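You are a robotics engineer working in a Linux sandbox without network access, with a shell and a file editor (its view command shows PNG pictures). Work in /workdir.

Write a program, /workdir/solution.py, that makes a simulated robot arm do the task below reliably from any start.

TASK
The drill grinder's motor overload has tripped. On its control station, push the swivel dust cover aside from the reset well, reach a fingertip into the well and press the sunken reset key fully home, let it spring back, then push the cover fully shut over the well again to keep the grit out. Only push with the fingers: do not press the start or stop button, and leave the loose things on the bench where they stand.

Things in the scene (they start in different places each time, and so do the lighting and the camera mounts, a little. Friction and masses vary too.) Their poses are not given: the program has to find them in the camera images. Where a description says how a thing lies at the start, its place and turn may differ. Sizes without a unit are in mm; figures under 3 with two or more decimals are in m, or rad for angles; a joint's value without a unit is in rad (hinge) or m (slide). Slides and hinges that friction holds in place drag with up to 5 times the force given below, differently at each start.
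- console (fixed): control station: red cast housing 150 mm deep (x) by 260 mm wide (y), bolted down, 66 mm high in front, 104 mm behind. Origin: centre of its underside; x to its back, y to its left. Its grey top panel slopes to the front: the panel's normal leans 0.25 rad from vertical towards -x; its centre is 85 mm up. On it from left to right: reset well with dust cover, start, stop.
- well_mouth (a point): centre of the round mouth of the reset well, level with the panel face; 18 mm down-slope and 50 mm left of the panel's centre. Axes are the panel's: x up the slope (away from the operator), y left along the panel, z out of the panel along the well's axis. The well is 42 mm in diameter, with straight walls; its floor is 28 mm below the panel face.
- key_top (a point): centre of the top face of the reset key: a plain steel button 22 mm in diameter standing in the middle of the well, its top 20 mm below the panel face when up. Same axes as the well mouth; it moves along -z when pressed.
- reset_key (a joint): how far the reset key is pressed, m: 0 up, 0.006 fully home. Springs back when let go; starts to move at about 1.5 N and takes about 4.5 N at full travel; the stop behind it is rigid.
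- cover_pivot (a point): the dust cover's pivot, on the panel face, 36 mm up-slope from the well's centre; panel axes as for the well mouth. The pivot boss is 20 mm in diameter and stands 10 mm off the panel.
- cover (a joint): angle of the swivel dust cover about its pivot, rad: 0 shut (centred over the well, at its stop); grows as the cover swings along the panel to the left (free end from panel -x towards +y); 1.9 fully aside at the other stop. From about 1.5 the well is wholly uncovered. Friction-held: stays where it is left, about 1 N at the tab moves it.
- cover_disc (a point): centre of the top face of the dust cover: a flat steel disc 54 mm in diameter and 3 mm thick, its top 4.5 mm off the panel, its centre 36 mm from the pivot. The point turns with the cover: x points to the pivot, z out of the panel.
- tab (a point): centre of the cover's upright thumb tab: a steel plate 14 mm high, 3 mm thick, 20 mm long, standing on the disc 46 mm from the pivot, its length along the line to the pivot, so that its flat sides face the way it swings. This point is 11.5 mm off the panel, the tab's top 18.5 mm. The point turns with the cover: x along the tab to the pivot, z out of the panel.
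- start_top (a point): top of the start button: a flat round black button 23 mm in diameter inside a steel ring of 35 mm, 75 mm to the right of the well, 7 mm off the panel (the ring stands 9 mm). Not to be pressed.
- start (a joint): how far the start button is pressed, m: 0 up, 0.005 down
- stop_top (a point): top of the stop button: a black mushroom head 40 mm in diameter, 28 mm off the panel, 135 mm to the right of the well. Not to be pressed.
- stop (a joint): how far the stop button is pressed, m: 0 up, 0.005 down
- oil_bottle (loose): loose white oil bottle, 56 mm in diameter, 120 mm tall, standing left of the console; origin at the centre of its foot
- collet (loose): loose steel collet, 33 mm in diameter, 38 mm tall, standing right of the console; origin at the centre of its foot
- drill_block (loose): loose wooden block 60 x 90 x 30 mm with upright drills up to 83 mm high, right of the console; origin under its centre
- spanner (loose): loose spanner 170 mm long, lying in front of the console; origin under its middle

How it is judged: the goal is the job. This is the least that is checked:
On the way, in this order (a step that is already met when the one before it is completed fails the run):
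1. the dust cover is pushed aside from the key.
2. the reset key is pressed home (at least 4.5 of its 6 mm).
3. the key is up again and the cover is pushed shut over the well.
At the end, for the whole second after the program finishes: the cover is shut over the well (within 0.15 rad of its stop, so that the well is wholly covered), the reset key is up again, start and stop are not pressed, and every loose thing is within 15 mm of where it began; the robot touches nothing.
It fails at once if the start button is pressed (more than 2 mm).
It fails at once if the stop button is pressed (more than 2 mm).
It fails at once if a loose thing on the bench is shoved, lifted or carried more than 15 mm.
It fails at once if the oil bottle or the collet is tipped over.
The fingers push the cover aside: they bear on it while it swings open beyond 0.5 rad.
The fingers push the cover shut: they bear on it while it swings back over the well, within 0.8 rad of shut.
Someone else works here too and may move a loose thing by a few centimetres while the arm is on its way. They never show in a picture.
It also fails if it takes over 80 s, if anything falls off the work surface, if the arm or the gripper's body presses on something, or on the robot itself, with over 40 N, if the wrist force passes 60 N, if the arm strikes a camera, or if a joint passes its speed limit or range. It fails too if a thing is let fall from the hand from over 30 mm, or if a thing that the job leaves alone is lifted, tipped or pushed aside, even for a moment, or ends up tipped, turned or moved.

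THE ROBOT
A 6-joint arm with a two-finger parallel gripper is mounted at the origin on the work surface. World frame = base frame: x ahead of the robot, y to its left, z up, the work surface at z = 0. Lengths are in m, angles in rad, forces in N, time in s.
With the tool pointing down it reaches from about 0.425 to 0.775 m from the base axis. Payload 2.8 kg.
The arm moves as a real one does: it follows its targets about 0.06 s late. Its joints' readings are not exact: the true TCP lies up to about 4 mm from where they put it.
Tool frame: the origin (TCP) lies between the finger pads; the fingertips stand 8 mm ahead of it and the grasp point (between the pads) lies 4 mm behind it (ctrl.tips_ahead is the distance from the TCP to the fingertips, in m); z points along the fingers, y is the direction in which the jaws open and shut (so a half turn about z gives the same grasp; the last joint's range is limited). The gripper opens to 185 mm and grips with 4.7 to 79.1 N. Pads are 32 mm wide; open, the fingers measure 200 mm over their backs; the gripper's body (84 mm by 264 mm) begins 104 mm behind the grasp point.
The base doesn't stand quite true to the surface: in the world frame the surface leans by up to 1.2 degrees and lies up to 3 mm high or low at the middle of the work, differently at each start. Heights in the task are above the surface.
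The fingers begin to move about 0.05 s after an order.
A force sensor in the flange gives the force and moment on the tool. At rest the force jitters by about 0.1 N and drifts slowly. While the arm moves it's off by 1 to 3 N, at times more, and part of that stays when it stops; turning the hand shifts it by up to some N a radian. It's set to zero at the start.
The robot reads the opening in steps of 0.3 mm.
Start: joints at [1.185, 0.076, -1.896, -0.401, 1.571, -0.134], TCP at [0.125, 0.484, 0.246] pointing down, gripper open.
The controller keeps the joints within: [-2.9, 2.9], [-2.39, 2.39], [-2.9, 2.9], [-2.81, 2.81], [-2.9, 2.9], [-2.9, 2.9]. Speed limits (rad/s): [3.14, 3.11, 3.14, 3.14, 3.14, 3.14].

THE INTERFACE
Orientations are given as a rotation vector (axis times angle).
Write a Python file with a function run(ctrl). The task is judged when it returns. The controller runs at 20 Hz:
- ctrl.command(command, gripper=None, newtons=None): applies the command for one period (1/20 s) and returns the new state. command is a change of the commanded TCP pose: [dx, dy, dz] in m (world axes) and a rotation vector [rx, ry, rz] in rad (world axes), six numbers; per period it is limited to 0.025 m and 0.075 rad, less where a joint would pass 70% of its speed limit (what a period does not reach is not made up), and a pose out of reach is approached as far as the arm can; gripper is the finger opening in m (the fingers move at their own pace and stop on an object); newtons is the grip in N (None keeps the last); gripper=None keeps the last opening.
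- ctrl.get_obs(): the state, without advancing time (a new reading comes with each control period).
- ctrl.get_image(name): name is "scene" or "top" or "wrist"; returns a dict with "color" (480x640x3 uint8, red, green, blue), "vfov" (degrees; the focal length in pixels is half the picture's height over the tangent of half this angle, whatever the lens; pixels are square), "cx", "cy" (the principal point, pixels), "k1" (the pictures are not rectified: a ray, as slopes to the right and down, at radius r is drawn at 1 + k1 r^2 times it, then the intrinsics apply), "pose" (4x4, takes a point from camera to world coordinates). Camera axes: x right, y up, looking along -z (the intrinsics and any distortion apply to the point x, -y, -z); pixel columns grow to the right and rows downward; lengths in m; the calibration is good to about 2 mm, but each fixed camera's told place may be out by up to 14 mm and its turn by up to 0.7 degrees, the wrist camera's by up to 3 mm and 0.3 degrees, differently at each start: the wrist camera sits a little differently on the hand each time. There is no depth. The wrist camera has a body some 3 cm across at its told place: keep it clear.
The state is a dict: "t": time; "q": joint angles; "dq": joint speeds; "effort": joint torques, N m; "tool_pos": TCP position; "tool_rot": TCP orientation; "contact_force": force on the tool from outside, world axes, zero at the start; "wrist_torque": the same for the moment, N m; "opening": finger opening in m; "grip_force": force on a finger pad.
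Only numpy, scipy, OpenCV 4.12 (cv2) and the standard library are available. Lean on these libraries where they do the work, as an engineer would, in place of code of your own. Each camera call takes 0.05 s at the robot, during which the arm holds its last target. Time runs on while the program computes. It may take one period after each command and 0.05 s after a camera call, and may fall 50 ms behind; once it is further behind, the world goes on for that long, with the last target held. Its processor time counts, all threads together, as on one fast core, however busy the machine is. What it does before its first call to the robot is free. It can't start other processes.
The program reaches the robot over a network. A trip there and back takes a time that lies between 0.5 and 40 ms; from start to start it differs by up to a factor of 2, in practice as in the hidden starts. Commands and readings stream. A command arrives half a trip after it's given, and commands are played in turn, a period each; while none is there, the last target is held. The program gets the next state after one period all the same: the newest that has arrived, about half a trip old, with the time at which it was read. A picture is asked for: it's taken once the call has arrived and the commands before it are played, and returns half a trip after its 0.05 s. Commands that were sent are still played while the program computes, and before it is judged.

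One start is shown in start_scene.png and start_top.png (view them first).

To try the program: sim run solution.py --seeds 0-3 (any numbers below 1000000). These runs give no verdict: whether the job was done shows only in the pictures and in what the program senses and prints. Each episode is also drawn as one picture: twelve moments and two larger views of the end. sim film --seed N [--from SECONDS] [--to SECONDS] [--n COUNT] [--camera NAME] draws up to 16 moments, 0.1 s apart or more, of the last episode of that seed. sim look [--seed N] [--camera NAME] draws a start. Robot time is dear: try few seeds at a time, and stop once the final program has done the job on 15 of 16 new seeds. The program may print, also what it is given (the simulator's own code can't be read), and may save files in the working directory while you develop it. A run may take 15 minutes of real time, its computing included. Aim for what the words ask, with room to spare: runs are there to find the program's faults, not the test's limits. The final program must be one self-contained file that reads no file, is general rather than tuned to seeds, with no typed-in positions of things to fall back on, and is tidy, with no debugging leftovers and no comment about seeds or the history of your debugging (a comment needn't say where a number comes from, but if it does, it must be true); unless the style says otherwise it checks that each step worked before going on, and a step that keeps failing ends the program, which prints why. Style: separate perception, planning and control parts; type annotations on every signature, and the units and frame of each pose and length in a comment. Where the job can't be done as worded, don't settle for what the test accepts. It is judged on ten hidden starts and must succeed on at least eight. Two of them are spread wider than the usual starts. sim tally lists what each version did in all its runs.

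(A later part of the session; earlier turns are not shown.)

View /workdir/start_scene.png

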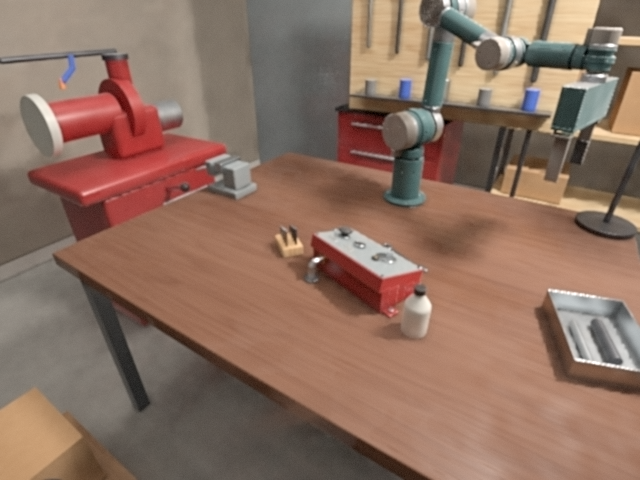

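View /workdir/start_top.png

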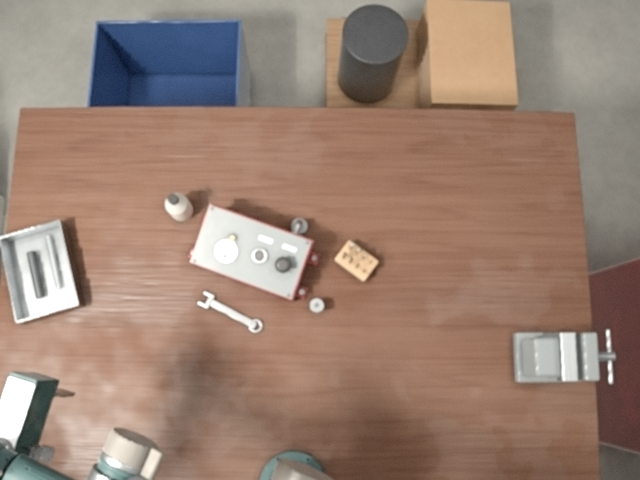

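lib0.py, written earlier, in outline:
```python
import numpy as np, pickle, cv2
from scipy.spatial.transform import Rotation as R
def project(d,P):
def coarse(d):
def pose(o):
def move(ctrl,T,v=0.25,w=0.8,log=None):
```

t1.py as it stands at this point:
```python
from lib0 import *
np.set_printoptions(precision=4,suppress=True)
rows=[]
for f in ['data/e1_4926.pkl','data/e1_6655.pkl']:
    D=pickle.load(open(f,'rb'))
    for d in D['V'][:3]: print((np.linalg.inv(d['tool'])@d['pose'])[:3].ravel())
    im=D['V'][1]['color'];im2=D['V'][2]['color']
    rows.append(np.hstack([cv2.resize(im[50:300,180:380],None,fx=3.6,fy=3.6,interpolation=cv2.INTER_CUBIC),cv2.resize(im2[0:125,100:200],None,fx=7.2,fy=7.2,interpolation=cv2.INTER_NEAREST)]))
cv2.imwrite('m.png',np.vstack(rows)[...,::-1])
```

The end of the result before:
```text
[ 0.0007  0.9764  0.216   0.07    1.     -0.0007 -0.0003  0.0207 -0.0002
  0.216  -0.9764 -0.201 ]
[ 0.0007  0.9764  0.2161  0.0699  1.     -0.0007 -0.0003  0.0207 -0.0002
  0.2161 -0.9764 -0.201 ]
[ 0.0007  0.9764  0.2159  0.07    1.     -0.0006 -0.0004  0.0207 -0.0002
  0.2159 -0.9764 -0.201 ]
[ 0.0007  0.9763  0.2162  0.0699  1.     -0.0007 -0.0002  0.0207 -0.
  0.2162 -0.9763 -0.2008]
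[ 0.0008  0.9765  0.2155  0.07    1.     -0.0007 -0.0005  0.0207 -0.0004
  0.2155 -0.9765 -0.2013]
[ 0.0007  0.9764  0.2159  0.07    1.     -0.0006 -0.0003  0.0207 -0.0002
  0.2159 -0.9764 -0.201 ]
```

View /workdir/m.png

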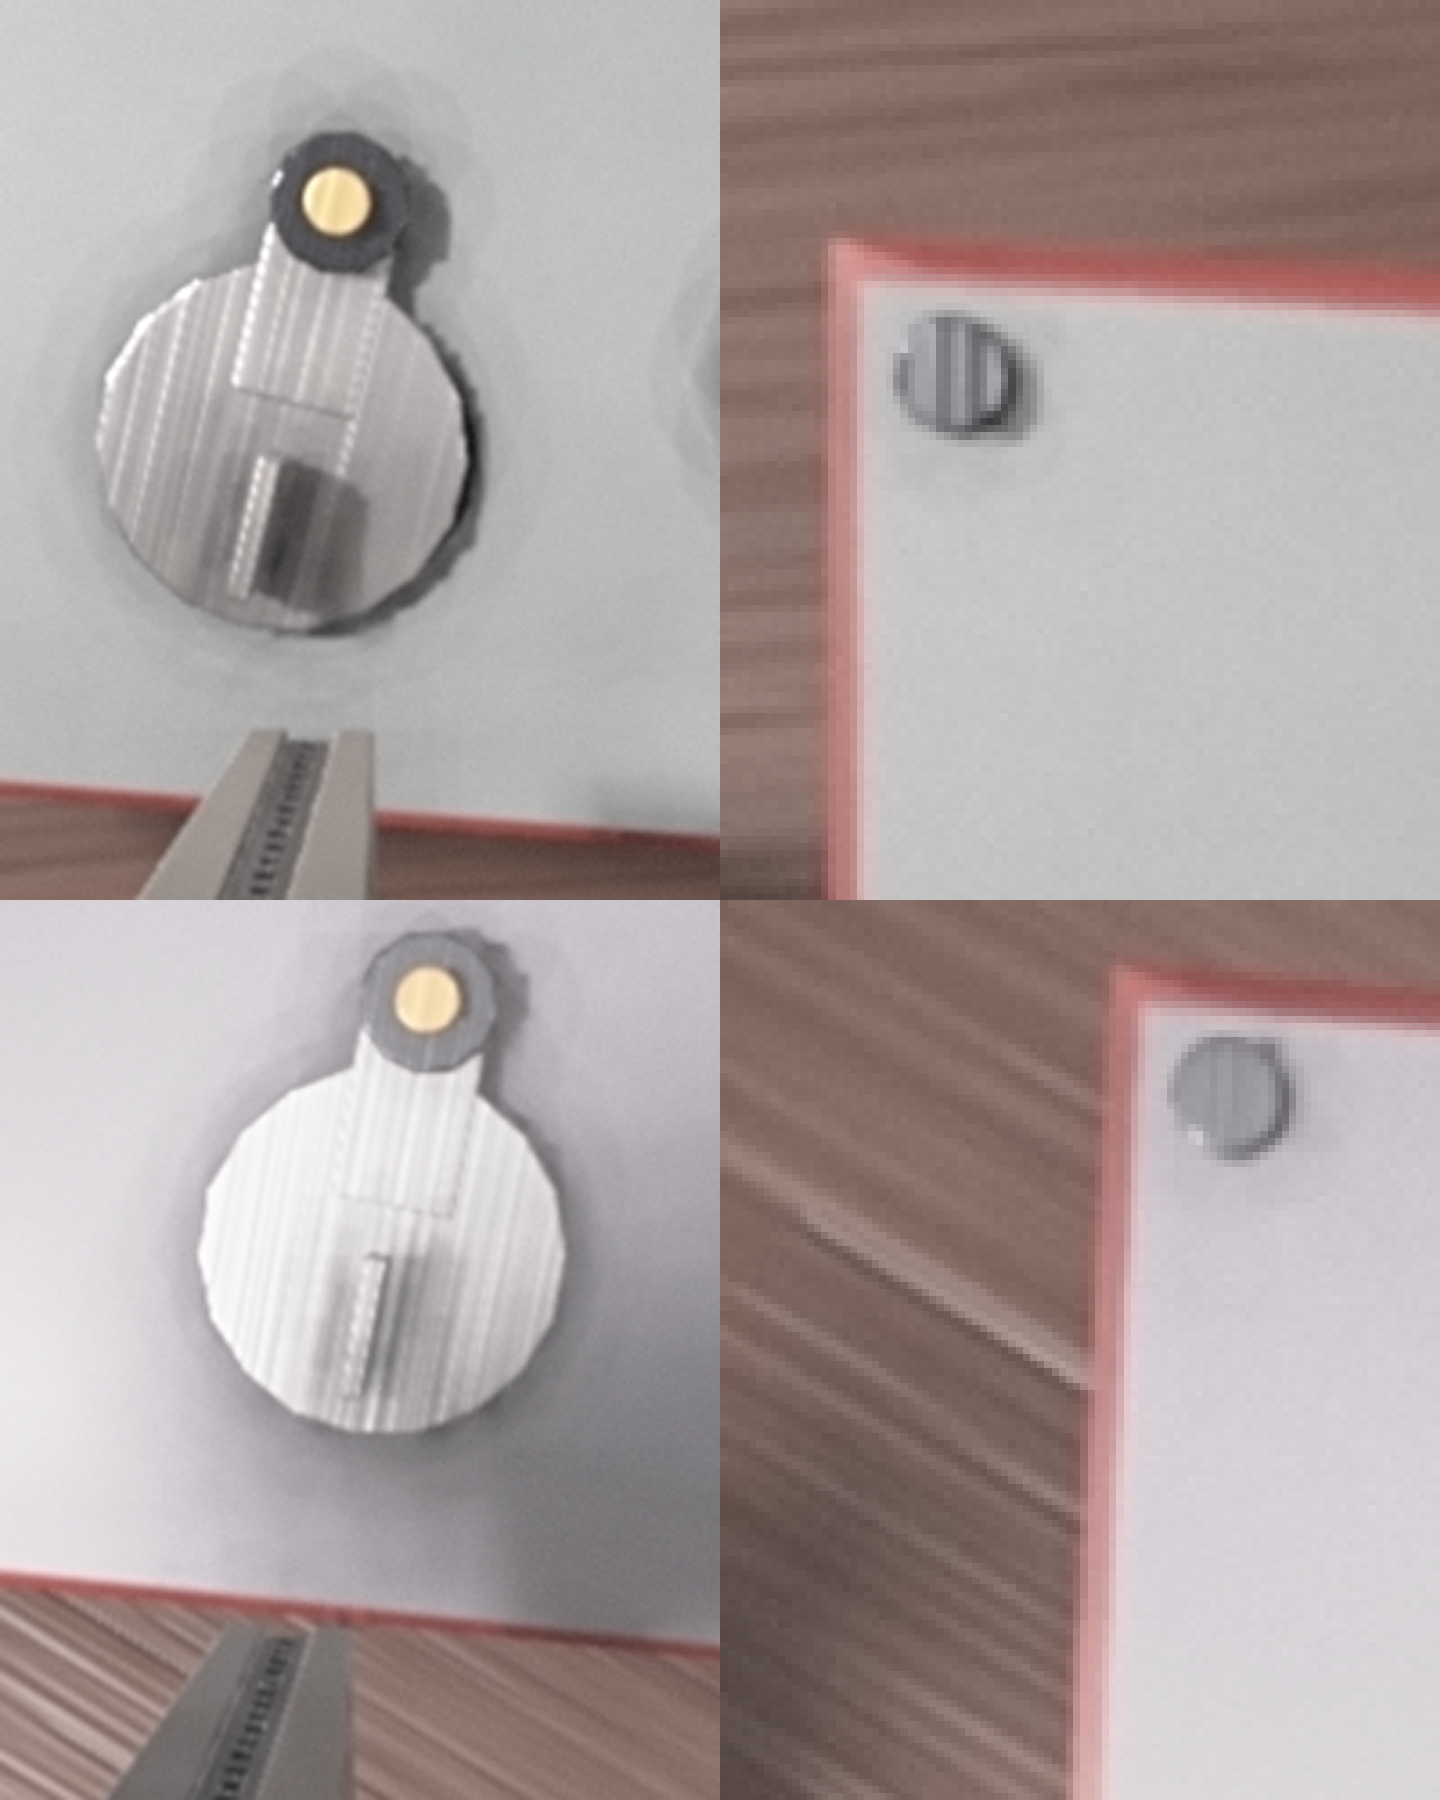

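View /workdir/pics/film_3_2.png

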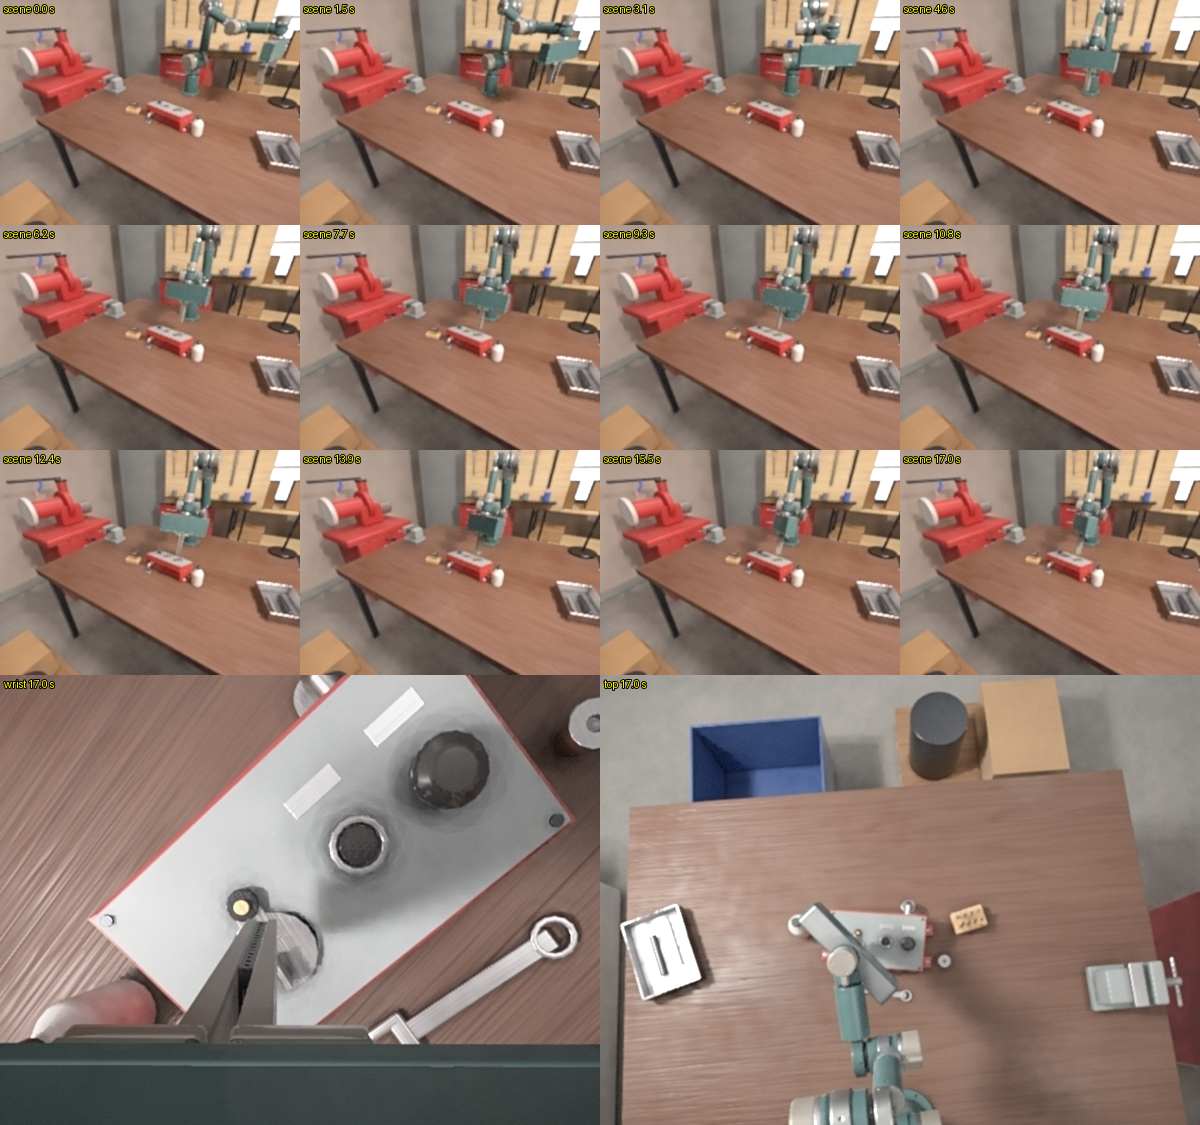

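```bash
cd /workdir; cat > t2.py <<'E'
from lib0 import *
from scipy.optimize import least_squares
from scipy.ndimage import map_coordinates, gaussian_filter1d
np.set_printoptions(precision=3,suppress=True,linewidth=200)
inv=np.linalg.inv
def ex(v):
    T=np.eye(4);T[:3,:3]=R.from_rotvec(v[3:]).as_matrix();T[:3,3]=v[:3];return T
def lg(T): return np.r_[T[:3,3]*1e3,np.degrees(R.from_matrix(T[:3,:3]).as_rotvec())]
def ap(T,p): return p@T[:3,:3].T+T[:3,3]
def unproj(d,uv):
    f=240/np.tan(np.radians(d['vfov'])/2)
    K=np.array([[f,0,d['cx']],[0,f,d['cy']],[0,0,1]])
    s=cv2.undistortPoints(uv.reshape(-1,1,2).astype(float),K,np.array([d['k1'],0,0,0])).reshape(-1,2)
    return np.c_[s[:,0],-s[:,1],-np.ones(len(s))]
def hit(C,rays,z=0):
    r=rays@C[:3,:3].T;return C[:3,3]+r*((z-C[2,3])/r[:,2:])
H=np.array([0.074,0.127])
def edges(d,P,reach):
    pts=[];ns=[]
    for ax in(0,1):
        for s in(-1,1):
            t=np.arange(-H[1-ax]+0.015,H[1-ax]-0.015,0.004);p=np.zeros((len(t),3));p[:,ax]=s*H[ax];p[:,1-ax]=t
            n=np.zeros_like(p);n[:,ax]=s;pts.append(p);ns.append(n)
    p=np.vstack(pts);n=np.vstack(ns);o=np.arange(-reach,reach,0.0002)
    uv=project(d,ap(P,p[:,None]+n[:,None]*o[:,None]))
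    im=d['color'].astype(np.float32)
    pr=cv2.remap(im,uv.astype(np.float32),None,cv2.INTER_LINEAR,borderMode=cv2.BORDER_REPLICATE)
    red=(pr[...,0]-pr[...,1])/(pr[...,0]+pr[...,1]+1)
    g=gaussian_filter1d(red,3,axis=1,order=1)
    if reach<0.003: 
        k=(-gaussian_filter1d(pr[...,1],2,axis=1,order=1)*(g>0.5*g.max(1,keepdims=True))).argmax(1)
    else: k=g.argmax(1)
    i=np.arange(len(p));u=uv[i,k]
    ok=(g[i,k]>0.006)&(u[:,0]>3)&(u[:,0]<636)&(u[:,1]>3)&(u[:,1]<365)&~((u[:,1]>240)&(u[:,0]<295)&(u[:,0]>235-(u[:,1]-240)*.7))
    return u[ok],n[ok]
def fit(d,P):
    for reach in(.035,.012,.004,.002):
        u,n=edges(d,P,reach);rays=unproj(d,u)
        def res(v): return ((hit(inv(P@ex(v))@d['pose'],rays)*n).sum(1)-abs(n[:,:2])@H)
        def r2(v): return np.r_[res(v),v[3:5]*reach*5,v[:3]*0.01]
        s=least_squares(r2,np.zeros(6),loss='cauchy',f_scale=reach/8,x_scale=.01);r=res(s.x);P=P@ex(s.x)
    k=abs(r)<.0007
    print(len(u),k.sum(),r[k].std()*1e3,end=' ')
    return P,rays[k],n[k],u[k]
def brass(d,P):
    c=project(d,ap(P,np.array([.018,.05,.011])));x,y=c.round().astype(int)
    w=d['color'][y-18:y+19,x-18:x+19].astype(float);m=np.clip((w[...,0]+w[...,1])/2-w[...,2],0,None);m=np.clip(m/m.max()-.3,0,.3)
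    Y,X=np.mgrid[y-18:y+19,x-18:x+19];return np.array([(X*m).sum(),(Y*m).sum()])/m.sum()
if __name__=='__main__':
  for f in ['data/e1_4926.pkl','data/e1_6655.pkl']:
    D=pickle.load(open(f,'rb'));P=D['W']@tr(.018,-.05,0);O=[]
    for d in D['V']:
        Pn,rays,n,u=fit(d,P)
        if not O:P=Pn
        b=unproj(d,brass(d,Pn));print(lg(inv(P)@Pn),hit(inv(Pn)@d['pose'],b,.011)*1e3);O.append((d,rays,n,b))
    def res(v):
        out=[]
        for d,rays,n,b in O:
            C=inv(P@ex(v[:6]))@d['tool']@ex(v[6:12])@inv(d['tool'])@d['pose']
            out+=[(hit(C,rays)*n).sum(1)-abs(n[:,:2])@(H+v[12:14]),3*(hit(C,b,.011+v[14])[0,:2]-[.018+v[15],.05+v[16]])]
        return np.concatenate(out+[v[8:9]])
    s=least_squares(res,np.zeros(17),x_scale=.01)
    print('rms',s.fun.std()*1e3,'panel',lg(ex(s.x[:6])),'mount',lg(ex(s.x[6:12])),'dims',s.x[12:]*1e3)
    d=D['V'][0];M=ex(s.x[6:12])@inv(d['tool'])@d['pose']
    tips={'data/e1_4926.pkl':[[250,252.7],[283.5,252.7]],'data/e1_6655.pkl':[[244,251.7],[277,251.7]]}[f]
    print('tips',hit(M,unproj(d,np.array(tips)),.008)*1e3)
E
python3 t2.py
```

```text
138 116 0.17050633735282164 [ 0.  0.  0. -0. -0. -0.] [[21.352 49.655 11.   ]]
104 100 0.057770647436643584 [ 4.55   0.011  3.406 -0.113  5.904  0.056] [[16.035 49.859 11.   ]]
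139 112 0.16665703170035104 [ 0.094  0.261  1.181 -0.046  1.165  0.01 ] [[21.281 49.703 11.   ]]
113 107 0.08041907821692044 [ 0.587  0.176  3.465 -0.429  5.985  0.058] [[20.379 49.6   11.   ]]
95 95 0.07487804995473743 [ 2.05  -0.511 -3.151 -0.182  5.876  0.011] [[18.738 48.154 11.   ]]
115 100 0.16602500061520553 [-0.138  0.473  2.19   0.155  0.051 -0.081] [[21.767 50.849 11.   ]]
rms 0.09973062714756248 panel [ 5.013  1.077  2.842  0.105  5.931 -0.153] mount [ 2.712 -0.907 -0.006  0.183  0.018  0.155] dims [-1.946  0.135 -2.209 -0.046  0.13 ]
tips [[16.138 -6.87   8.   ]
 [16.128  7.997  8.   ]]
125 115 0.15811219001241086 [ 0. -0.  0.  0. -0.  0.] [[21.921 50.356 11.   ]]
98 92 0.18182549019484215 [ 8.049 -5.547 10.142  6.818  9.25  -1.957] [[11.484 55.925 11.   ]]
118 111 0.16919721310578706 [ 0.178 -0.252  1.996 -0.093  0.302 -0.02 ] [[22.236 50.689 11.   ]]
96 90 0.15225753357472258 [ 1.45  11.162  1.882 -9.605  8.89  -0.355] [[17.067 41.4   11.   ]]
92 92 0.0661069285076905 [ 0.805 -0.862 -2.42  -0.296  6.961  0.015] [[18.825 48.135 11.   ]]
105 95 0.13059627642168864 [ 1.721 -1.242  2.416 -0.095 -0.756  0.003] [[22.874 51.69  11.   ]]
rms 0.49698059754098656 panel [ 5.859 -0.855  4.265  0.297  8.103 -0.145] mount [ 1.863  2.164 -0.084  0.271  0.301  0.058] dims [-2.179 -0.069 -1.513 -0.425 -0.206]
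tips [[15.713 -6.503  8.   ]
 [15.735  8.145  8.   ]]
```

```bash
cd /workdir; sed -i 's/H=np.array(\[0.074,0.127\])/H=np.array([0.072,0.127])/; s/if not O:P=Pn/if not O:print(lg(inv(P)@Pn));P=Pn/' t2.py; python3 t2.py
```

```text
155 155 0.10064103870611833 [-20.785  -0.923   3.652  -0.504  -0.063  -4.27 ]
[-0.  0.  0.  0.  0.  0.] [[18.067 49.778 11.   ]]
130 126 0.08038833574187262 [ 0.158  0.251  0.601 -0.018 -0.008  0.009] [[17.922 49.944 11.   ]]
154 149 0.08872919296908943 [ 0.142  0.202  0.55  -0.034 -0.019 -0.013] [[18.106 49.997 11.   ]]
112 106 0.08986385873824107 [ 0.134  0.418  0.289 -0.35   0.038  0.013] [[18.389 49.676 11.   ]]
92 92 0.0744108136832258 [ 1.848 -1.134  0.202 -0.051 -0.051  0.031] [[18.283 50.209 11.   ]]
115 108 0.08555714748833503 [ 0.083  2.392  0.449  0.101  0.205 -0.022] [[17.922 49.406 11.   ]]
rms 0.10552773830188025 panel [ 2.532  1.506  0.544  0.117 -0.105 -0.169] mount [ 2.521 -0.847 -0.007  0.244  0.068  0.174] dims [-0.057 -0.151 -2.292 -0.065 -0.045]
tips [[15.95  -6.817  8.   ]
 [15.939  8.052  8.   ]]
138 138 0.09958978488694901 [ -8.377 -13.185  -0.331  -1.253   1.173  -5.781]
[ 0.  0. -0. -0.  0. -0.] [[17.96  49.639 11.   ]]
92 92 0.08837941963797502 [ 0.084  0.328  0.008 -0.13  -0.369  0.024] [[18.08  49.804 11.   ]]
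133 131 0.057408743298588714 [ 0.305 -0.012  0.05  -0.022 -0.229 -0.03 ] [[18.029 49.975 11.   ]]
104 99 0.1609252555948927 [ 0.44   3.221  0.753 -2.111  0.081 -0.202] [[17.785 46.233 11.   ]]
89 89 0.0676848108351396 [-0.12  -2.141  0.713 -0.387 -0.441 -0.036] [[18.321 50.353 11.   ]]
102 101 0.07923882812655107 [ 2.148  0.872  0.124 -0.016 -0.196 -0.04 ] [[18.02  49.383 11.   ]]
rms 0.23348887483809166 panel [ 2.408 -1.72  -0.097  0.057  0.123 -0.389] mount [ 2.023  1.904 -0.016  0.073  0.148  0.346] dims [ 0.039  0.223 -2.334 -0.204 -0.145]
tips [[15.93  -6.646  8.   ]
 [15.865  7.989  8.   ]]
```

```bash
cd /workdir; cat > solution.py <<'E'
"""Reset the drill grinder's overload: swing the dust cover aside, press the key, shut the cover.

All the work is done by pushing with the closed fingers, held square to the control panel.

Lengths are in m, angles in rad, forces in N and times in s. A pose is a 4x4 matrix. Frames:
  world   the robot's base, as the joint readings give it
  tool    origin at the TCP, z along the fingers, y the way the jaws open
  camera  x right, y up, looking along -z
  panel   origin at the centre of the well's mouth, x up the slope, y left, z out of the panel
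"""
from __future__ import annotations

from dataclasses import dataclass
from typing import Any

import cv2
import numpy as np
from numpy.typing import ArrayLike, NDArray
from scipy.ndimage import gaussian_filter1d
from scipy.optimize import least_squares
from scipy.spatial.transform import Rotation

Array = NDArray[np.float64]

# The station; m, panel frame unless noted.
PANEL_SLOPE = 0.25                            # rad
PANEL_HEIGHT = 0.085                          # of its centre above the bench
PANEL_CENTRE = np.array([0.018, -0.050, 0.0])
PANEL_HALF = np.array([0.072, 0.127, 0.0])    # the grey face within the red rim, measured in pictures
STOP_BUTTON = np.array([0.0, -0.135, 0.028])
PIVOT = np.array([0.036, 0.0, 0.0])
DISC_ARM, DISC_RADIUS, DISC_TOP = 0.036, 0.027, 0.0045
TAB_HALF_THICKNESS = 0.0015
KEY_TOP, KEY_TRAVEL = -0.020, 0.006

# The hand; m, tool frame.
TIP_HALF = np.array([0.016, 0.0075, 0.0])     # half size of the closed fingertips
FINGER_HULL = np.array([[x, s * y, z] for x in (-0.024, 0.024) for s in (-1, 1)
                        for y, z in ((0.014, 0.014), (0.020, -0.095))])
BODY_HULL = np.array([[x, y, -0.100] for x in (-0.030, 0.025) for y in (-0.075, 0.110)])


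class StepFailed(Exception):
    """A step did not work; the message says why."""


# ---------------------------------------------------------------- geometry

def make_pose(position: ArrayLike = (0, 0, 0), rotvec: ArrayLike = (0, 0, 0)) -> Array:
    """Pose from a position (m) and a rotation vector (rad), both in the parent frame."""
    pose = np.eye(4)
    pose[:3, :3] = Rotation.from_rotvec(rotvec).as_matrix()
    pose[:3, 3] = position
    return pose


def transform(pose: Array, points: Array) -> Array:
    """Points (..., 3; m) taken from the pose's own frame to its parent frame."""
    return points @ pose[:3, :3].T + pose[:3, 3]


def difference(goal: Array, start: Array) -> Array:
    """Shift (m) and turn (rad) from one world pose to another: six numbers, world axes."""
    turn = Rotation.from_matrix(goal[:3, :3] @ start[:3, :3].T).as_rotvec()
    return np.r_[goal[:3, 3] - start[:3, 3], turn]


def cover_axes(angle: float) -> tuple[Array, Array]:
    """Panel-frame unit vectors at a cover angle (rad): pivot to tab, and the way it opens."""
    return (np.array([-np.cos(angle), np.sin(angle), 0.0]),
            np.array([np.sin(angle), np.cos(angle), 0.0]))


# -------------------------------------------------------------- perception

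@dataclass
class View:
    """A picture with its calibration."""
    color: Array        # rows x columns x RGB
    matrix: Array       # intrinsics, pixels
    distortion: Array   # OpenCV's coefficients
    camera: Array       # told pose of the camera, world frame, m
    tool: Array         # pose of the tool when the picture was taken, world frame, m

    @staticmethod
    def from_image(image: dict[str, Any], tool: Array) -> View:
        """Wrap a picture from the robot; tool is the world pose (m) of the tool."""
        focal = image["color"].shape[0] / 2 / np.tan(np.radians(image["vfov"]) / 2)
        matrix = np.array([[focal, 0, image["cx"]], [0, focal, image["cy"]], [0, 0, 1]])
        return View(image["color"].astype(np.float32), matrix, np.array([image["k1"], 0, 0, 0]),
                    np.array(image["pose"]), tool)

    def project(self, camera: Array, points: Array) -> Array:
        """Pixels (..., 2) of points (..., 3; m) given in the same frame as the camera's pose."""
        local = transform(np.linalg.inv(camera), points) * [1, -1, -1]
        slopes = local[..., :2] / local[..., 2:]
        slopes *= 1 + self.distortion[0] * np.sum(slopes ** 2, axis=-1, keepdims=True)
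        return slopes @ self.matrix[:2, :2] + self.matrix[:2, 2]

    def rays(self, pixels: Array) -> Array:
        """Camera-frame directions (n, 3) through pixels (n, 2)."""
        slopes = cv2.undistortPoints(pixels[:, None], self.matrix, self.distortion)[:, 0]
        return np.c_[slopes, np.ones(len(slopes))] * [1, -1, -1]

    def sample(self, pixels: Array) -> Array:
        """Colours at a grid of pixels (n, m, 2)."""
        return cv2.remap(self.color, pixels.astype(np.float32), None, cv2.INTER_LINEAR,
                         borderMode=cv2.BORDER_REPLICATE)

    def unobstructed(self, pixels: Array) -> NDArray[np.bool_]:
        """Which pixels (n, 2) of a wrist picture are inside it and clear of the closed hand."""
        camera = np.linalg.inv(self.tool) @ self.camera   # tool frame, m
        free = np.zeros(self.color.shape[:2], np.uint8)
        free[3:int(self.project(camera, BODY_HULL)[:, 1].min()), 3:-3] = 1
        cv2.fillConvexPoly(free, cv2.convexHull(self.project(camera, FINGER_HULL).astype(np.int32)), 0)
        return cv2.remap(free, pixels[None].astype(np.float32), None, cv2.INTER_NEAREST)[0] > 0


@dataclass
class Station:
    """Where the panel is, and how the wrist camera really sits."""
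    panel: Array   # pose of the panel, world frame, m
    mount: Array   # correction to the wrist camera's told pose, tool frame, m

    def camera(self, view: View) -> Array:
        """Pose of the wrist camera for a view; panel frame, m."""
        return np.linalg.inv(self.panel) @ view.tool @ self.mount @ np.linalg.inv(view.tool) @ view.camera

    def adjusted(self, change: Array) -> Station:
        """Shift (m) and turn (rad) the panel by the first six numbers and the mount by the rest."""
        return Station(self.panel @ make_pose(change[0:3], change[3:6]),
                       make_pose(change[6:9], change[9:12]) @ self.mount)


def redness(color: Array) -> Array:
    """About 0 on the grey panel, 0.1 on the bench and more on the red housing, in any light."""
    return (color[..., 0] - color[..., 1]) / (color[..., 0] + color[..., 1] + 1)


def find_station(view: View) -> Station:
    """Find the panel to about 2 cm from above: grey in a red rim, with the stop button at one end."""
    cell = 0.004
    xs, ys = np.arange(0.2, 1.0, cell), np.arange(-0.6, 0.6, cell)   # world, round the arm's reach
    grid = np.stack(np.meshgrid(xs, ys, [PANEL_HEIGHT], indexing="ij"), axis=-1)[:, :, 0]
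    plan = view.sample(view.project(view.camera, grid))
    red, light = np.clip(redness(plan), 0, 0.2), np.log(plan.mean(axis=-1) + 10)

    ticks = np.arange(-42, 43) * cell
    patch = np.stack(np.meshgrid(ticks, ticks, [0.0], indexing="ij"), axis=-1)[:, :, 0]
    candidates = []
    for yaw in np.radians(np.arange(-180, 180, 4)):
        local = transform(make_pose(rotvec=(0, 0, -yaw)), patch)[..., :2]   # about the panel's centre
        outside = np.max(np.abs(local) - PANEL_HALF[:2], axis=-1)
        face, rim = outside < -0.003, (outside > 0) & (outside < 0.008)
        button = np.linalg.norm(local - (STOP_BUTTON - PANEL_CENTRE)[:2], axis=-1) < 0.016
        framed = cv2.filter2D(red, -1, rim / rim.sum() - face / face.sum())
        dark = cv2.filter2D(light, -1, face / face.sum() - button / button.sum())
        score = np.clip(framed, 0, None) * np.clip(dark, 0, 0.6)
        cell_index = np.unravel_index(score.argmax(), score.shape)
        candidates.append((score[cell_index], yaw, cell_index))
    best, yaw, cell_index = max(candidates)
    if best < 0.008:
        raise StepFailed("the control station is not to be seen from above")
    centre = make_pose(grid[cell_index], (0, 0, yaw)) @ make_pose(rotvec=(0, -PANEL_SLOPE, 0))
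    return Station(centre @ make_pose(-PANEL_CENTRE), np.eye(4))


def find_outline(view: View, camera: Array, reach: float) -> tuple[Array, Array]:
    """Look for the grey-to-red edge within reach (m) of where a camera pose (panel frame) puts it.

    Returns a camera-frame ray for each point found and the panel-frame outward normal of its side.
    """
    points, normals = [], []
    for normal in np.array([[1.0, 0, 0], [-1, 0, 0], [0, 1, 0], [0, -1, 0]]):
        side = np.cross([0, 0, 1], normal)
        half = np.abs(side) @ PANEL_HALF - 0.015
        for along in np.arange(-half, half, 0.004):
            points.append(PANEL_CENTRE + normal * PANEL_HALF + side * along)
            normals.append(normal)
    points, normals = np.array(points), np.array(normals)
    offsets = np.arange(-reach, reach, 0.0002)
    pixels = view.project(camera, points[:, None] + normals[:, None] * offsets[:, None])
    profiles = view.sample(pixels)
    reddening = gaussian_filter1d(redness(profiles), 3, axis=1, order=1)
    darkening = -gaussian_filter1d(profiles[..., 1], 2, axis=1, order=1)
    peak = reddening.max(axis=1)
    index = np.argmax(darkening * (reddening > 0.7 * peak[:, None]), axis=1)
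    found = pixels[np.arange(len(pixels)), index]
    good = (peak > 0.005) & view.unobstructed(found)
    if good.sum() < 30:
        raise StepFailed("the panel's outline is not to be seen from the wrist")
    return view.rays(found[good]), normals[good]


def outline_errors(camera: Array, rays: Array, normals: Array) -> Array:
    """Distances (m) from the panel's sides to where rays from a camera (panel frame) meet its face."""
    directions = rays @ camera[:3, :3].T
    points = camera[:3, 3] - directions * camera[2, 3] / directions[:, 2:]
    return np.sum((points - PANEL_CENTRE) * normals, axis=1) - np.abs(normals) @ PANEL_HALF


def fit_station(views: list[View], station: Station, reaches: tuple[float, ...]) -> Station:
    """Fit the panel's outline to wrist views, searching within each reach (m) in turn.

    Views with the hand turned about the fingers also reveal where the camera sits beside them.
    """
    mount_weights = np.array([0.02, 0.02, 1.0, 0.01, 0.01, 0.01]) * (1 if len(views) > 1 else 100)
    for reach in reaches:
        outlines = [find_outline(view, station.camera(view), reach) for view in views]

        def residuals(change: Array) -> Array:
            trial = station.adjusted(change)
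            errors = [outline_errors(trial.camera(view), *outline) for view, outline in zip(views, outlines)]
            return np.concatenate(errors + [change[6:] * mount_weights, change[3:5] * reach * 3])

        fit = least_squares(residuals, np.zeros(12), loss="cauchy", f_scale=reach / 8, x_scale=0.01,
                            max_nfev=25)
        station = station.adjusted(fit.x)
    if np.mean(np.abs(fit.fun) < 0.001) < 0.75:
        raise StepFailed("the panel's outline does not fit the wrist pictures")
    return station


def find_cover_angle(view: View, station: Station) -> float:
    """The cover's angle (rad): where on its swing a wrist view best shows the disc's rim."""
    camera = station.camera(view)
    bearings = np.linspace(-2.5, 2.5, 72)   # round the disc from the tab's end, short of the pivot
    radii = DISC_RADIUS - 0.0003 + np.array([-0.0008, 0.0008])
    angles = np.arange(-0.15, 2.05, 0.01)
    scores = []
    for angle in angles:
        outward, sideways = cover_axes(angle)
        centre = PIVOT + DISC_ARM * outward + [0, 0, DISC_TOP]
        spokes = np.outer(np.cos(bearings), outward) + np.outer(np.sin(bearings), sideways)
        light = np.log(view.sample(view.project(camera, centre + spokes[:, None] * radii[:, None]))
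                       .mean(axis=-1) + 10)
        scores.append(np.mean(np.tanh(np.abs(light[:, 1] - light[:, 0]) / 0.15)))
    scores = gaussian_filter1d(scores, 1)
    angle = float(angles[np.argmax(scores)])
    if scores.max() < 1.2 * scores[np.abs(angles - angle) > 0.2].max():
        raise StepFailed("the dust cover is not to be made out")
    return angle


# ---------------------------------------------------------------- planning

# Positions are of the middle of the fingertips; m, panel frame.
CLEAR_HEIGHT = 0.035                          # above the tab and both buttons
PUSH_HEIGHT = 0.010                           # between the disc's top and the tab's top
LOOKOUT = np.array([-0.025, -0.015, 0.090])   # the whole swing of the cover is in view from here
TOUCH_SPOT = np.array([0.045, -0.035, 0.0])   # bare panel, outside the cover's swing
SURVEY = (((0.0, -0.02, 0.10), 0.7), ((0.0, -0.02, 0.10), -0.7), (LOOKOUT, 0.0))   # with turns, rad
OPEN_ANGLE, OPEN_ENOUGH, SHUT_ENOUGH = 1.72, 1.55, 0.06   # rad
PUSH_GAP = 0.15                               # rad of cover swing left free when coming down by the tab


def tool_pose(panel: Array, tip: ArrayLike, tips_ahead: float, turn: float = 0.0) -> Array:
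    """World pose (m) of the tool, square to the panel and turned (rad), with its tips at a panel point."""
    return (panel @ make_pose(tip, (0, 0, turn)) @ make_pose(rotvec=(np.pi, 0, 0))
            @ make_pose((0, 0, -tips_ahead)))


def transit(start: Array, goal: Array) -> list[Array]:
    """World poses (m) on an arc round the robot's base, never lower than the lower end."""
    ends = np.array([start[:3, 3], goal[:3, 3]])
    polar = np.c_[np.hypot(ends[:, 0], ends[:, 1]), np.arctan2(ends[:, 1], ends[:, 0]), ends[:, 2]]
    turn = difference(goal, start)[3:]
    path = []
    for share in np.linspace(0, 1, 25)[1:]:
        radius, bearing, height = polar[0] + share * (polar[1] - polar[0])
        pose = make_pose(rotvec=share * turn) @ start
        pose[:3, 3] = radius * np.cos(bearing), radius * np.sin(bearing), height
        path.append(pose)
    return path


def push_point(angle: float, opening: bool) -> Array:
    """Tip position (m, panel frame) with its leading corner on the tab, at a cover angle (rad)."""
    outward, sideways = cover_axes(angle)
    sense, radius = (1, 0.044) if opening else (-1, 0.049)
    corner = PIVOT + radius * outward - sense * TAB_HALF_THICKNESS * sideways
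    return corner - sense * TIP_HALF + [0, 0, PUSH_HEIGHT]


def push_arc(start: float, end: float, opening: bool) -> list[Array]:
    """Tip positions (m, panel frame) that take the tab from one cover angle to another (rad)."""
    return [push_point(angle, opening) for angle in np.linspace(start, end, 40)]


def above(tip: Array, height: float) -> Array:
    """The same place on the panel at another height (m, panel frame)."""
    return np.r_[tip[:2], height]


# ----------------------------------------------------------------- control

PERIOD = 0.05       # s
TURN_SPEED = 0.9    # rad/s


class Arm:
    """Moves the tool along paths of world poses (m), watching the force on it."""

    def __init__(self, ctrl: Any) -> None:
        self.ctrl = ctrl
        self.state = ctrl.get_obs()
        self.goal = self.pose   # where the tool should be; world, m

    @property
    def pose(self) -> Array:
        """Measured pose of the tool; world, m."""
        return make_pose(self.state["tool_pos"], self.state["tool_rot"])

    def step(self, change: Array) -> None:
        """Shift (m) and turn (rad) the commanded pose for one period, world axes; fingers closed."""
        self.state = self.ctrl.command(change, gripper=0.0, newtons=20.0)

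    def rest(self, periods: int = 4) -> Array:
        """Hold still; returns the force (N, world axes) over the later half of the time."""
        forces = []
        for _ in range(periods):
            self.step(np.zeros(6))
            forces.append(self.state["contact_force"])
        return np.mean(forces[periods // 2:], axis=0)

    def look(self, camera: str) -> View:
        """Take a picture."""
        image = self.ctrl.get_image(camera)
        self.state = self.ctrl.get_obs()
        return View.from_image(image, self.pose)

    def follow(self, path: list[Array], speed: float, force_limit: float, smooth: bool = True) -> bool:
        """Follow world poses (m) at up to speed (m/s); False if stopped by a change in force (N)."""
        origin = self.goal
        knots = np.array([difference(pose, origin) for pose in [origin] + path])
        legs = np.diff(knots, axis=0)
        times = np.r_[0, np.cumsum(np.maximum(np.linalg.norm(legs[:, :3], axis=1) / speed,
                                              np.linalg.norm(legs[:, 3:], axis=1) / TURN_SPEED))]
        duration = times[-1] * np.pi / 2 + 0.15 if smooth else times[-1]
        shares = np.linspace(0, 1, int(duration / PERIOD) + 2)[1:]
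        if smooth:
            shares = (1 - np.cos(np.pi * shares)) / 2
        unloaded = np.array(self.state["contact_force"])
        for share in shares:
            offset = np.array([np.interp(share * times[-1], times, column) for column in knots.T])
            goal = make_pose(rotvec=offset[3:]) @ origin
            goal[:3, 3] = origin[:3, 3] + offset[:3]
            self.step(difference(goal, self.goal))
            self.goal = goal
            if np.linalg.norm(self.state["contact_force"] - unloaded) > force_limit:
                return False
        return True

    def settle(self, tolerance: float) -> None:
        """In free space, take up what the arm lags behind its goal, to within a tolerance (m)."""
        self.rest(4)
        for _ in range(30):
            error = difference(self.goal, self.pose)
            if np.linalg.norm(error[:3]) < tolerance:
                return
            self.step(np.clip(0.2 * error, -0.003, 0.003))
        if np.linalg.norm(error[:3]) > 0.003:
            raise StepFailed("the arm does not get to where it is sent")


class Job:
    """The steps of the job, each with its check."""

    def __init__(self, ctrl: Any) -> None:
        self.arm = Arm(ctrl)
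        self.tips_ahead = float(ctrl.tips_ahead)   # m
        self.station = find_station(self.arm.look("top"))

    @property
    def tip(self) -> Array:
        """Measured position of the fingertips; panel frame, m."""
        return transform(np.linalg.inv(self.station.panel) @ self.arm.pose, np.array([0, 0, self.tips_ahead]))

    def poses(self, tips: list[Array], turn: float = 0.0) -> list[Array]:
        """World poses (m) of the tool for tip positions (m, panel frame) and a turn (rad)."""
        return [tool_pose(self.station.panel, tip, self.tips_ahead, turn) for tip in tips]

    def go(self, tip: ArrayLike, turn: float = 0.0, speed: float = 0.15, tolerance: float = 0.002) -> None:
        """Move through free space to a tip position (m, panel frame) and turn (rad)."""
        if not self.arm.follow(self.poses([tip], turn), speed, 25.0):
            raise StepFailed("the hand met something on its way")
        self.arm.settle(tolerance)

    def lift(self) -> None:
        """Draw the fingers straight off the panel."""
        self.arm.follow(self.poses([above(self.tip, CLEAR_HEIGHT)]), 0.08, 45.0)

    def survey(self) -> None:
        """Locate the panel and the wrist camera from three views."""
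        self.arm.follow(transit(self.arm.goal, self.poses([above(LOOKOUT, 0.14)])[0]), 0.40, 30.0)
        self.arm.settle(0.003)
        self.station = fit_station([self.arm.look("wrist")], self.station, (0.035, 0.012, 0.004))
        views = []
        for tip, turn in SURVEY:
            self.go(tip, turn)
            views.append(self.arm.look("wrist"))
        self.station = fit_station(views, self.station, (0.008, 0.003, 0.002))

    def touch_panel(self) -> None:
        """Correct the panel's height by touch, as pictures leave it a few mm in doubt."""
        self.go(above(TOUCH_SPOT, CLEAR_HEIGHT))
        self.go(above(TOUCH_SPOT, 0.007), speed=0.08)
        if self.arm.follow(self.poses([above(TOUCH_SPOT, -0.008)]), 0.006, 4.0, smooth=False):
            raise StepFailed("the panel is not where the pictures put it")
        self.arm.rest(4)
        height = self.tip[2]
        self.lift()
        shift = np.zeros(12)
        shift[2], shift[8] = height, -height
        self.station = self.station.adjusted(shift)

    def cover_angle(self) -> float:
        """Go to the lookout and see the cover's angle (rad)."""
        self.go(LOOKOUT)
        return find_cover_angle(self.arm.look("wrist"), self.station)

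    def push_cover(self, angle: float, opening: bool) -> None:
        """Push the tab from a cover angle (rad) to aside, or to the shut stop."""
        sense = 1 if opening else -1
        arc = push_arc(angle - sense * PUSH_GAP, OPEN_ANGLE if opening else 0.12, opening)
        self.go(above(arc[0], CLEAR_HEIGHT), tolerance=0.001)
        if self.arm.follow(self.poses(arc[:1]), 0.04, 8.0):
            self.arm.settle(0.0006)
            if self.arm.follow(self.poses(arc), 0.045, 18.0) and not opening:
                self.arm.rest(4)
                self.arm.follow(self.poses(push_arc(0.12, -0.08, False)), 0.006, 7.0, smooth=False)
            self.arm.rest(4)
            away = -sense * 0.004 * cover_axes(OPEN_ANGLE if opening else 0.0)[1]
            self.arm.follow(self.poses([self.tip + away]), 0.04, 45.0)
        self.lift()

    def press_key(self) -> None:
        """Press the key to its stop and let it up again."""
        self.go((0, 0, CLEAR_HEIGHT))
        self.go((0, 0, 0.005), speed=0.08, tolerance=0.0003)
        if self.arm.follow(self.poses([(0, 0, KEY_TOP + 0.004)]), 0.02, 6.0):
            self.arm.rest(6)
            self.arm.follow(self.poses([(0, 0, KEY_TOP - KEY_TRAVEL - 0.005)]), 0.005, 10.0, smooth=False)
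            self.arm.rest(8)
            print("depth", self.tip)
            self.arm.follow(self.poses([(0, 0, KEY_TOP + 0.004)]), 0.008, 45.0, smooth=False)
        self.lift()


def run(ctrl: Any) -> None:
    """Do the job, or say why it could not be done."""
    try:
        job = Job(ctrl)
        job.survey()
        angle = job.cover_angle(); print(angle)
        job.touch_panel()
        job.push_cover(angle, True)
        angle = job.cover_angle(); print(angle)
        assert angle > OPEN_ENOUGH
        job.press_key()
        job.push_cover(angle, False)
        angle = job.cover_angle(); print(angle)
    except StepFailed as failure:
        print(f"Stopped: {failure}.")
E
cat > tail.py <<'E'

import pickle as _pk, sys as _sys
_run=run
class _Rec:
    def __init__(s,c): s.c=c;s.tips_ahead=c.tips_ahead;s.L=[];s.I=[];s.job=None
    def get_obs(s): return s.c.get_obs()
    def _ctx(s):
        f=_sys._getframe(2);names=[];st=None;goal=None
        while f:
            names.append(f.f_code.co_name);me=f.f_locals.get('self')
            if isinstance(me,Job) and hasattr(me,'station'): st=(me.station.panel,me.station.mount);goal=me.arm.goal
            f=f.f_back
        return names[:6],st,goal
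    def command(s,c,**k):
        o=s.c.command(c,**k);s.L.append((np.array(c),o)+s._ctx());return o
    def get_image(s,n):
        d=s.c.get_image(n);s.I.append((n,d,s.c.get_obs())+s._ctx());return d
def run(ctrl):
    r=_Rec(ctrl)
    try: _run(r)
    finally:
        k='%d'%(r.I[0][1]['cx']*1e4)
        print('log',k);_pk.dump((r.L,r.I),open('/workdir/data/r_%s.pkl'%k,'wb'))
E
cat > t3.py <<'E'
import pickle,time,numpy as np,cv2
from solution import *
np.set_printoptions(precision=3,suppress=True,linewidth=200)
for f in ['data/e1_4926.pkl','data/e1_6655.pkl']:
    D=pickle.load(open(f,'rb'));t=time.time()
    st=find_station(View.from_image(D['top'],np.eye(4)));V=[View.from_image(d,d['tool']) for d in D['V']]
    print(time.time()-t);st=fit_station(V[:1],st,(.035,.012,.004));print(time.time()-t)
    st=fit_station([V[0],V[4],V[5]],st,(.008,.003,.002));print(time.time()-t,difference(st.mount,np.eye(4))*1e3,[find_cover_angle(v,st) for v in V[:3]],time.time()-t)
    Y,X=np.mgrid[:480,:640];m=np.array([V[0].unobstructed(np.c_[X[i],Y[i]]) for i in range(480)])
cv2.imwrite('m.png',(V[0].color*(.5+.5*m[...,None]))[...,::-1])
E
python3 t3.py
```

View /workdir/m.png

```text
0.42946839332580566
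0.4583761692047119
0.49535274505615234 [ 2.718 -0.476  0.002 10.284 -1.768 11.311] [0.1900000000000003, 0.1700000000000003, 0.1800000000000003] 0.5346674919128418
0.43083834648132324
0.4662611484527588
0.5066416263580322 [1.797 1.747 0.006 0.343 2.738 7.78 ] [0.09000000000000022, 0.09000000000000022, 0.09000000000000022] 0.5465078353881836
[ WARN:0@1.413] global loadsave.cpp:1063 imwrite_ Unsupported depth image for selected encoder is fallbacked to CV_8U.
```

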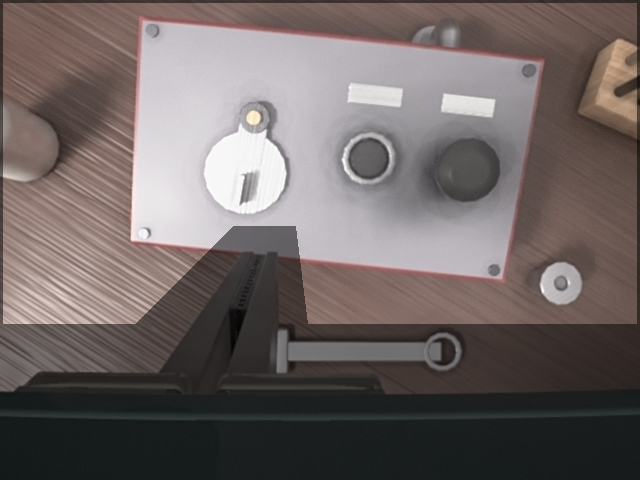

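```bash
cd /workdir; python3 - <<'E'
s=open('solution.py').read()
s=s.replace("BODY_HULL = np.array([[x, y, -0.100] for x in (-0.030, 0.025) for y in (-0.075, 0.110)])","CARRIAGE_EDGE = np.array([0.019, 0.0, -0.100])   # hides all that lies below it in the wrist picture")
s=s.replace("self.project(camera, BODY_HULL)[:, 1].min()","self.project(camera, CARRIAGE_EDGE)[1]")
s=s.replace("(-0.024, 0.024)","(-0.021, 0.021)").replace("((0.014, 0.014), (0.020, -0.095))","((0.012, 0.012), (0.018, -0.095))")
a=s.index("    mount_weights =");b=s.index("        raise StepFailed(\"the panel's outline does not fit")
s=s[:a]+'''    for reach in reaches:
        outlines = [find_outline(view, station.camera(view), reach) for view in views]

        def errors(trial: Station) -> Array:
            return np.concatenate([outline_errors(trial.camera(view), *outline)
                                   for view, outline in zip(views, outlines)])

        def residuals(change: Array) -> Array:
            trial, scale = station.adjusted(change), reach / 8
            return np.r_[scale * np.arctan(errors(trial) / scale),   # stray points count for little
                         MOUNT_PRIOR * difference(trial.mount, np.eye(4)), 5 * reach * change[3:5]]

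        station = station.adjusted(least_squares(residuals, np.zeros(12), x_scale=0.01, max_nfev=25).x)
    if np.mean(np.abs(errors(station)) < 0.001) < 0.75:
'''+s[b:]
s=s.replace("\n\nclass StepFailed","MOUNT_PRIOR = np.array([0.15, 0.15, 3.0, 0.3, 0.3, 0.3])   # weights that hold the camera near its told pose\n\n\nclass StepFailed")
s=s.replace("(((0.0, -0.02, 0.10), 0.7), ((0.0, -0.02, 0.10), -0.7)","(((0.0, -0.01, 0.07), 0.7), ((0.0, -0.01, 0.07), -0.7)")
s=s.replace("""tolerance=0.0003)
""","""tolerance=0.0003)
        self.arm.look("wrist")
""")
open('solution.py','w').write(s)
E
python3 t3.py; cat solution.py tail.py > dev.py; sim run dev.py --seeds 2
```

```text
0.45718836784362793
0.5011100769042969
0.5790426731109619 [ 2.47  -1.028 -0.     1.142  1.498 -0.012] [0.1800000000000003, 0.1900000000000003, 0.1900000000000003] 0.6184556484222412
0.45468568801879883
0.5036196708679199
0.5993587970733643 [ 1.969  1.742 -0.001 -1.008  2.78   1.823] [0.09000000000000022, 0.10000000000000023, 0.10000000000000023] 0.6402978897094727
seed 2: ran (44.97 s, 0.65 s of it while the program computed)
  peaks (forces smoothed over 0.04 s; joint_speed as a share of its limit): {'wrist_N': 26.77, 'joint_speed': 0.27}
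  printed:
    0.1900000000000003
    1.7300000000000018
    depth [ 1.67818509e-05  1.62221534e-04 -2.58081195e-02]
    0.010000000000000148
    log 3110211
seed 2 drawn, picture: /workdir/pics/film_4_2.png
1 run
[ WARN:0@1.503] global loadsave.cpp:1063 imwrite_ Unsupported depth image for selected encoder is fallbacked to CV_8U.
```

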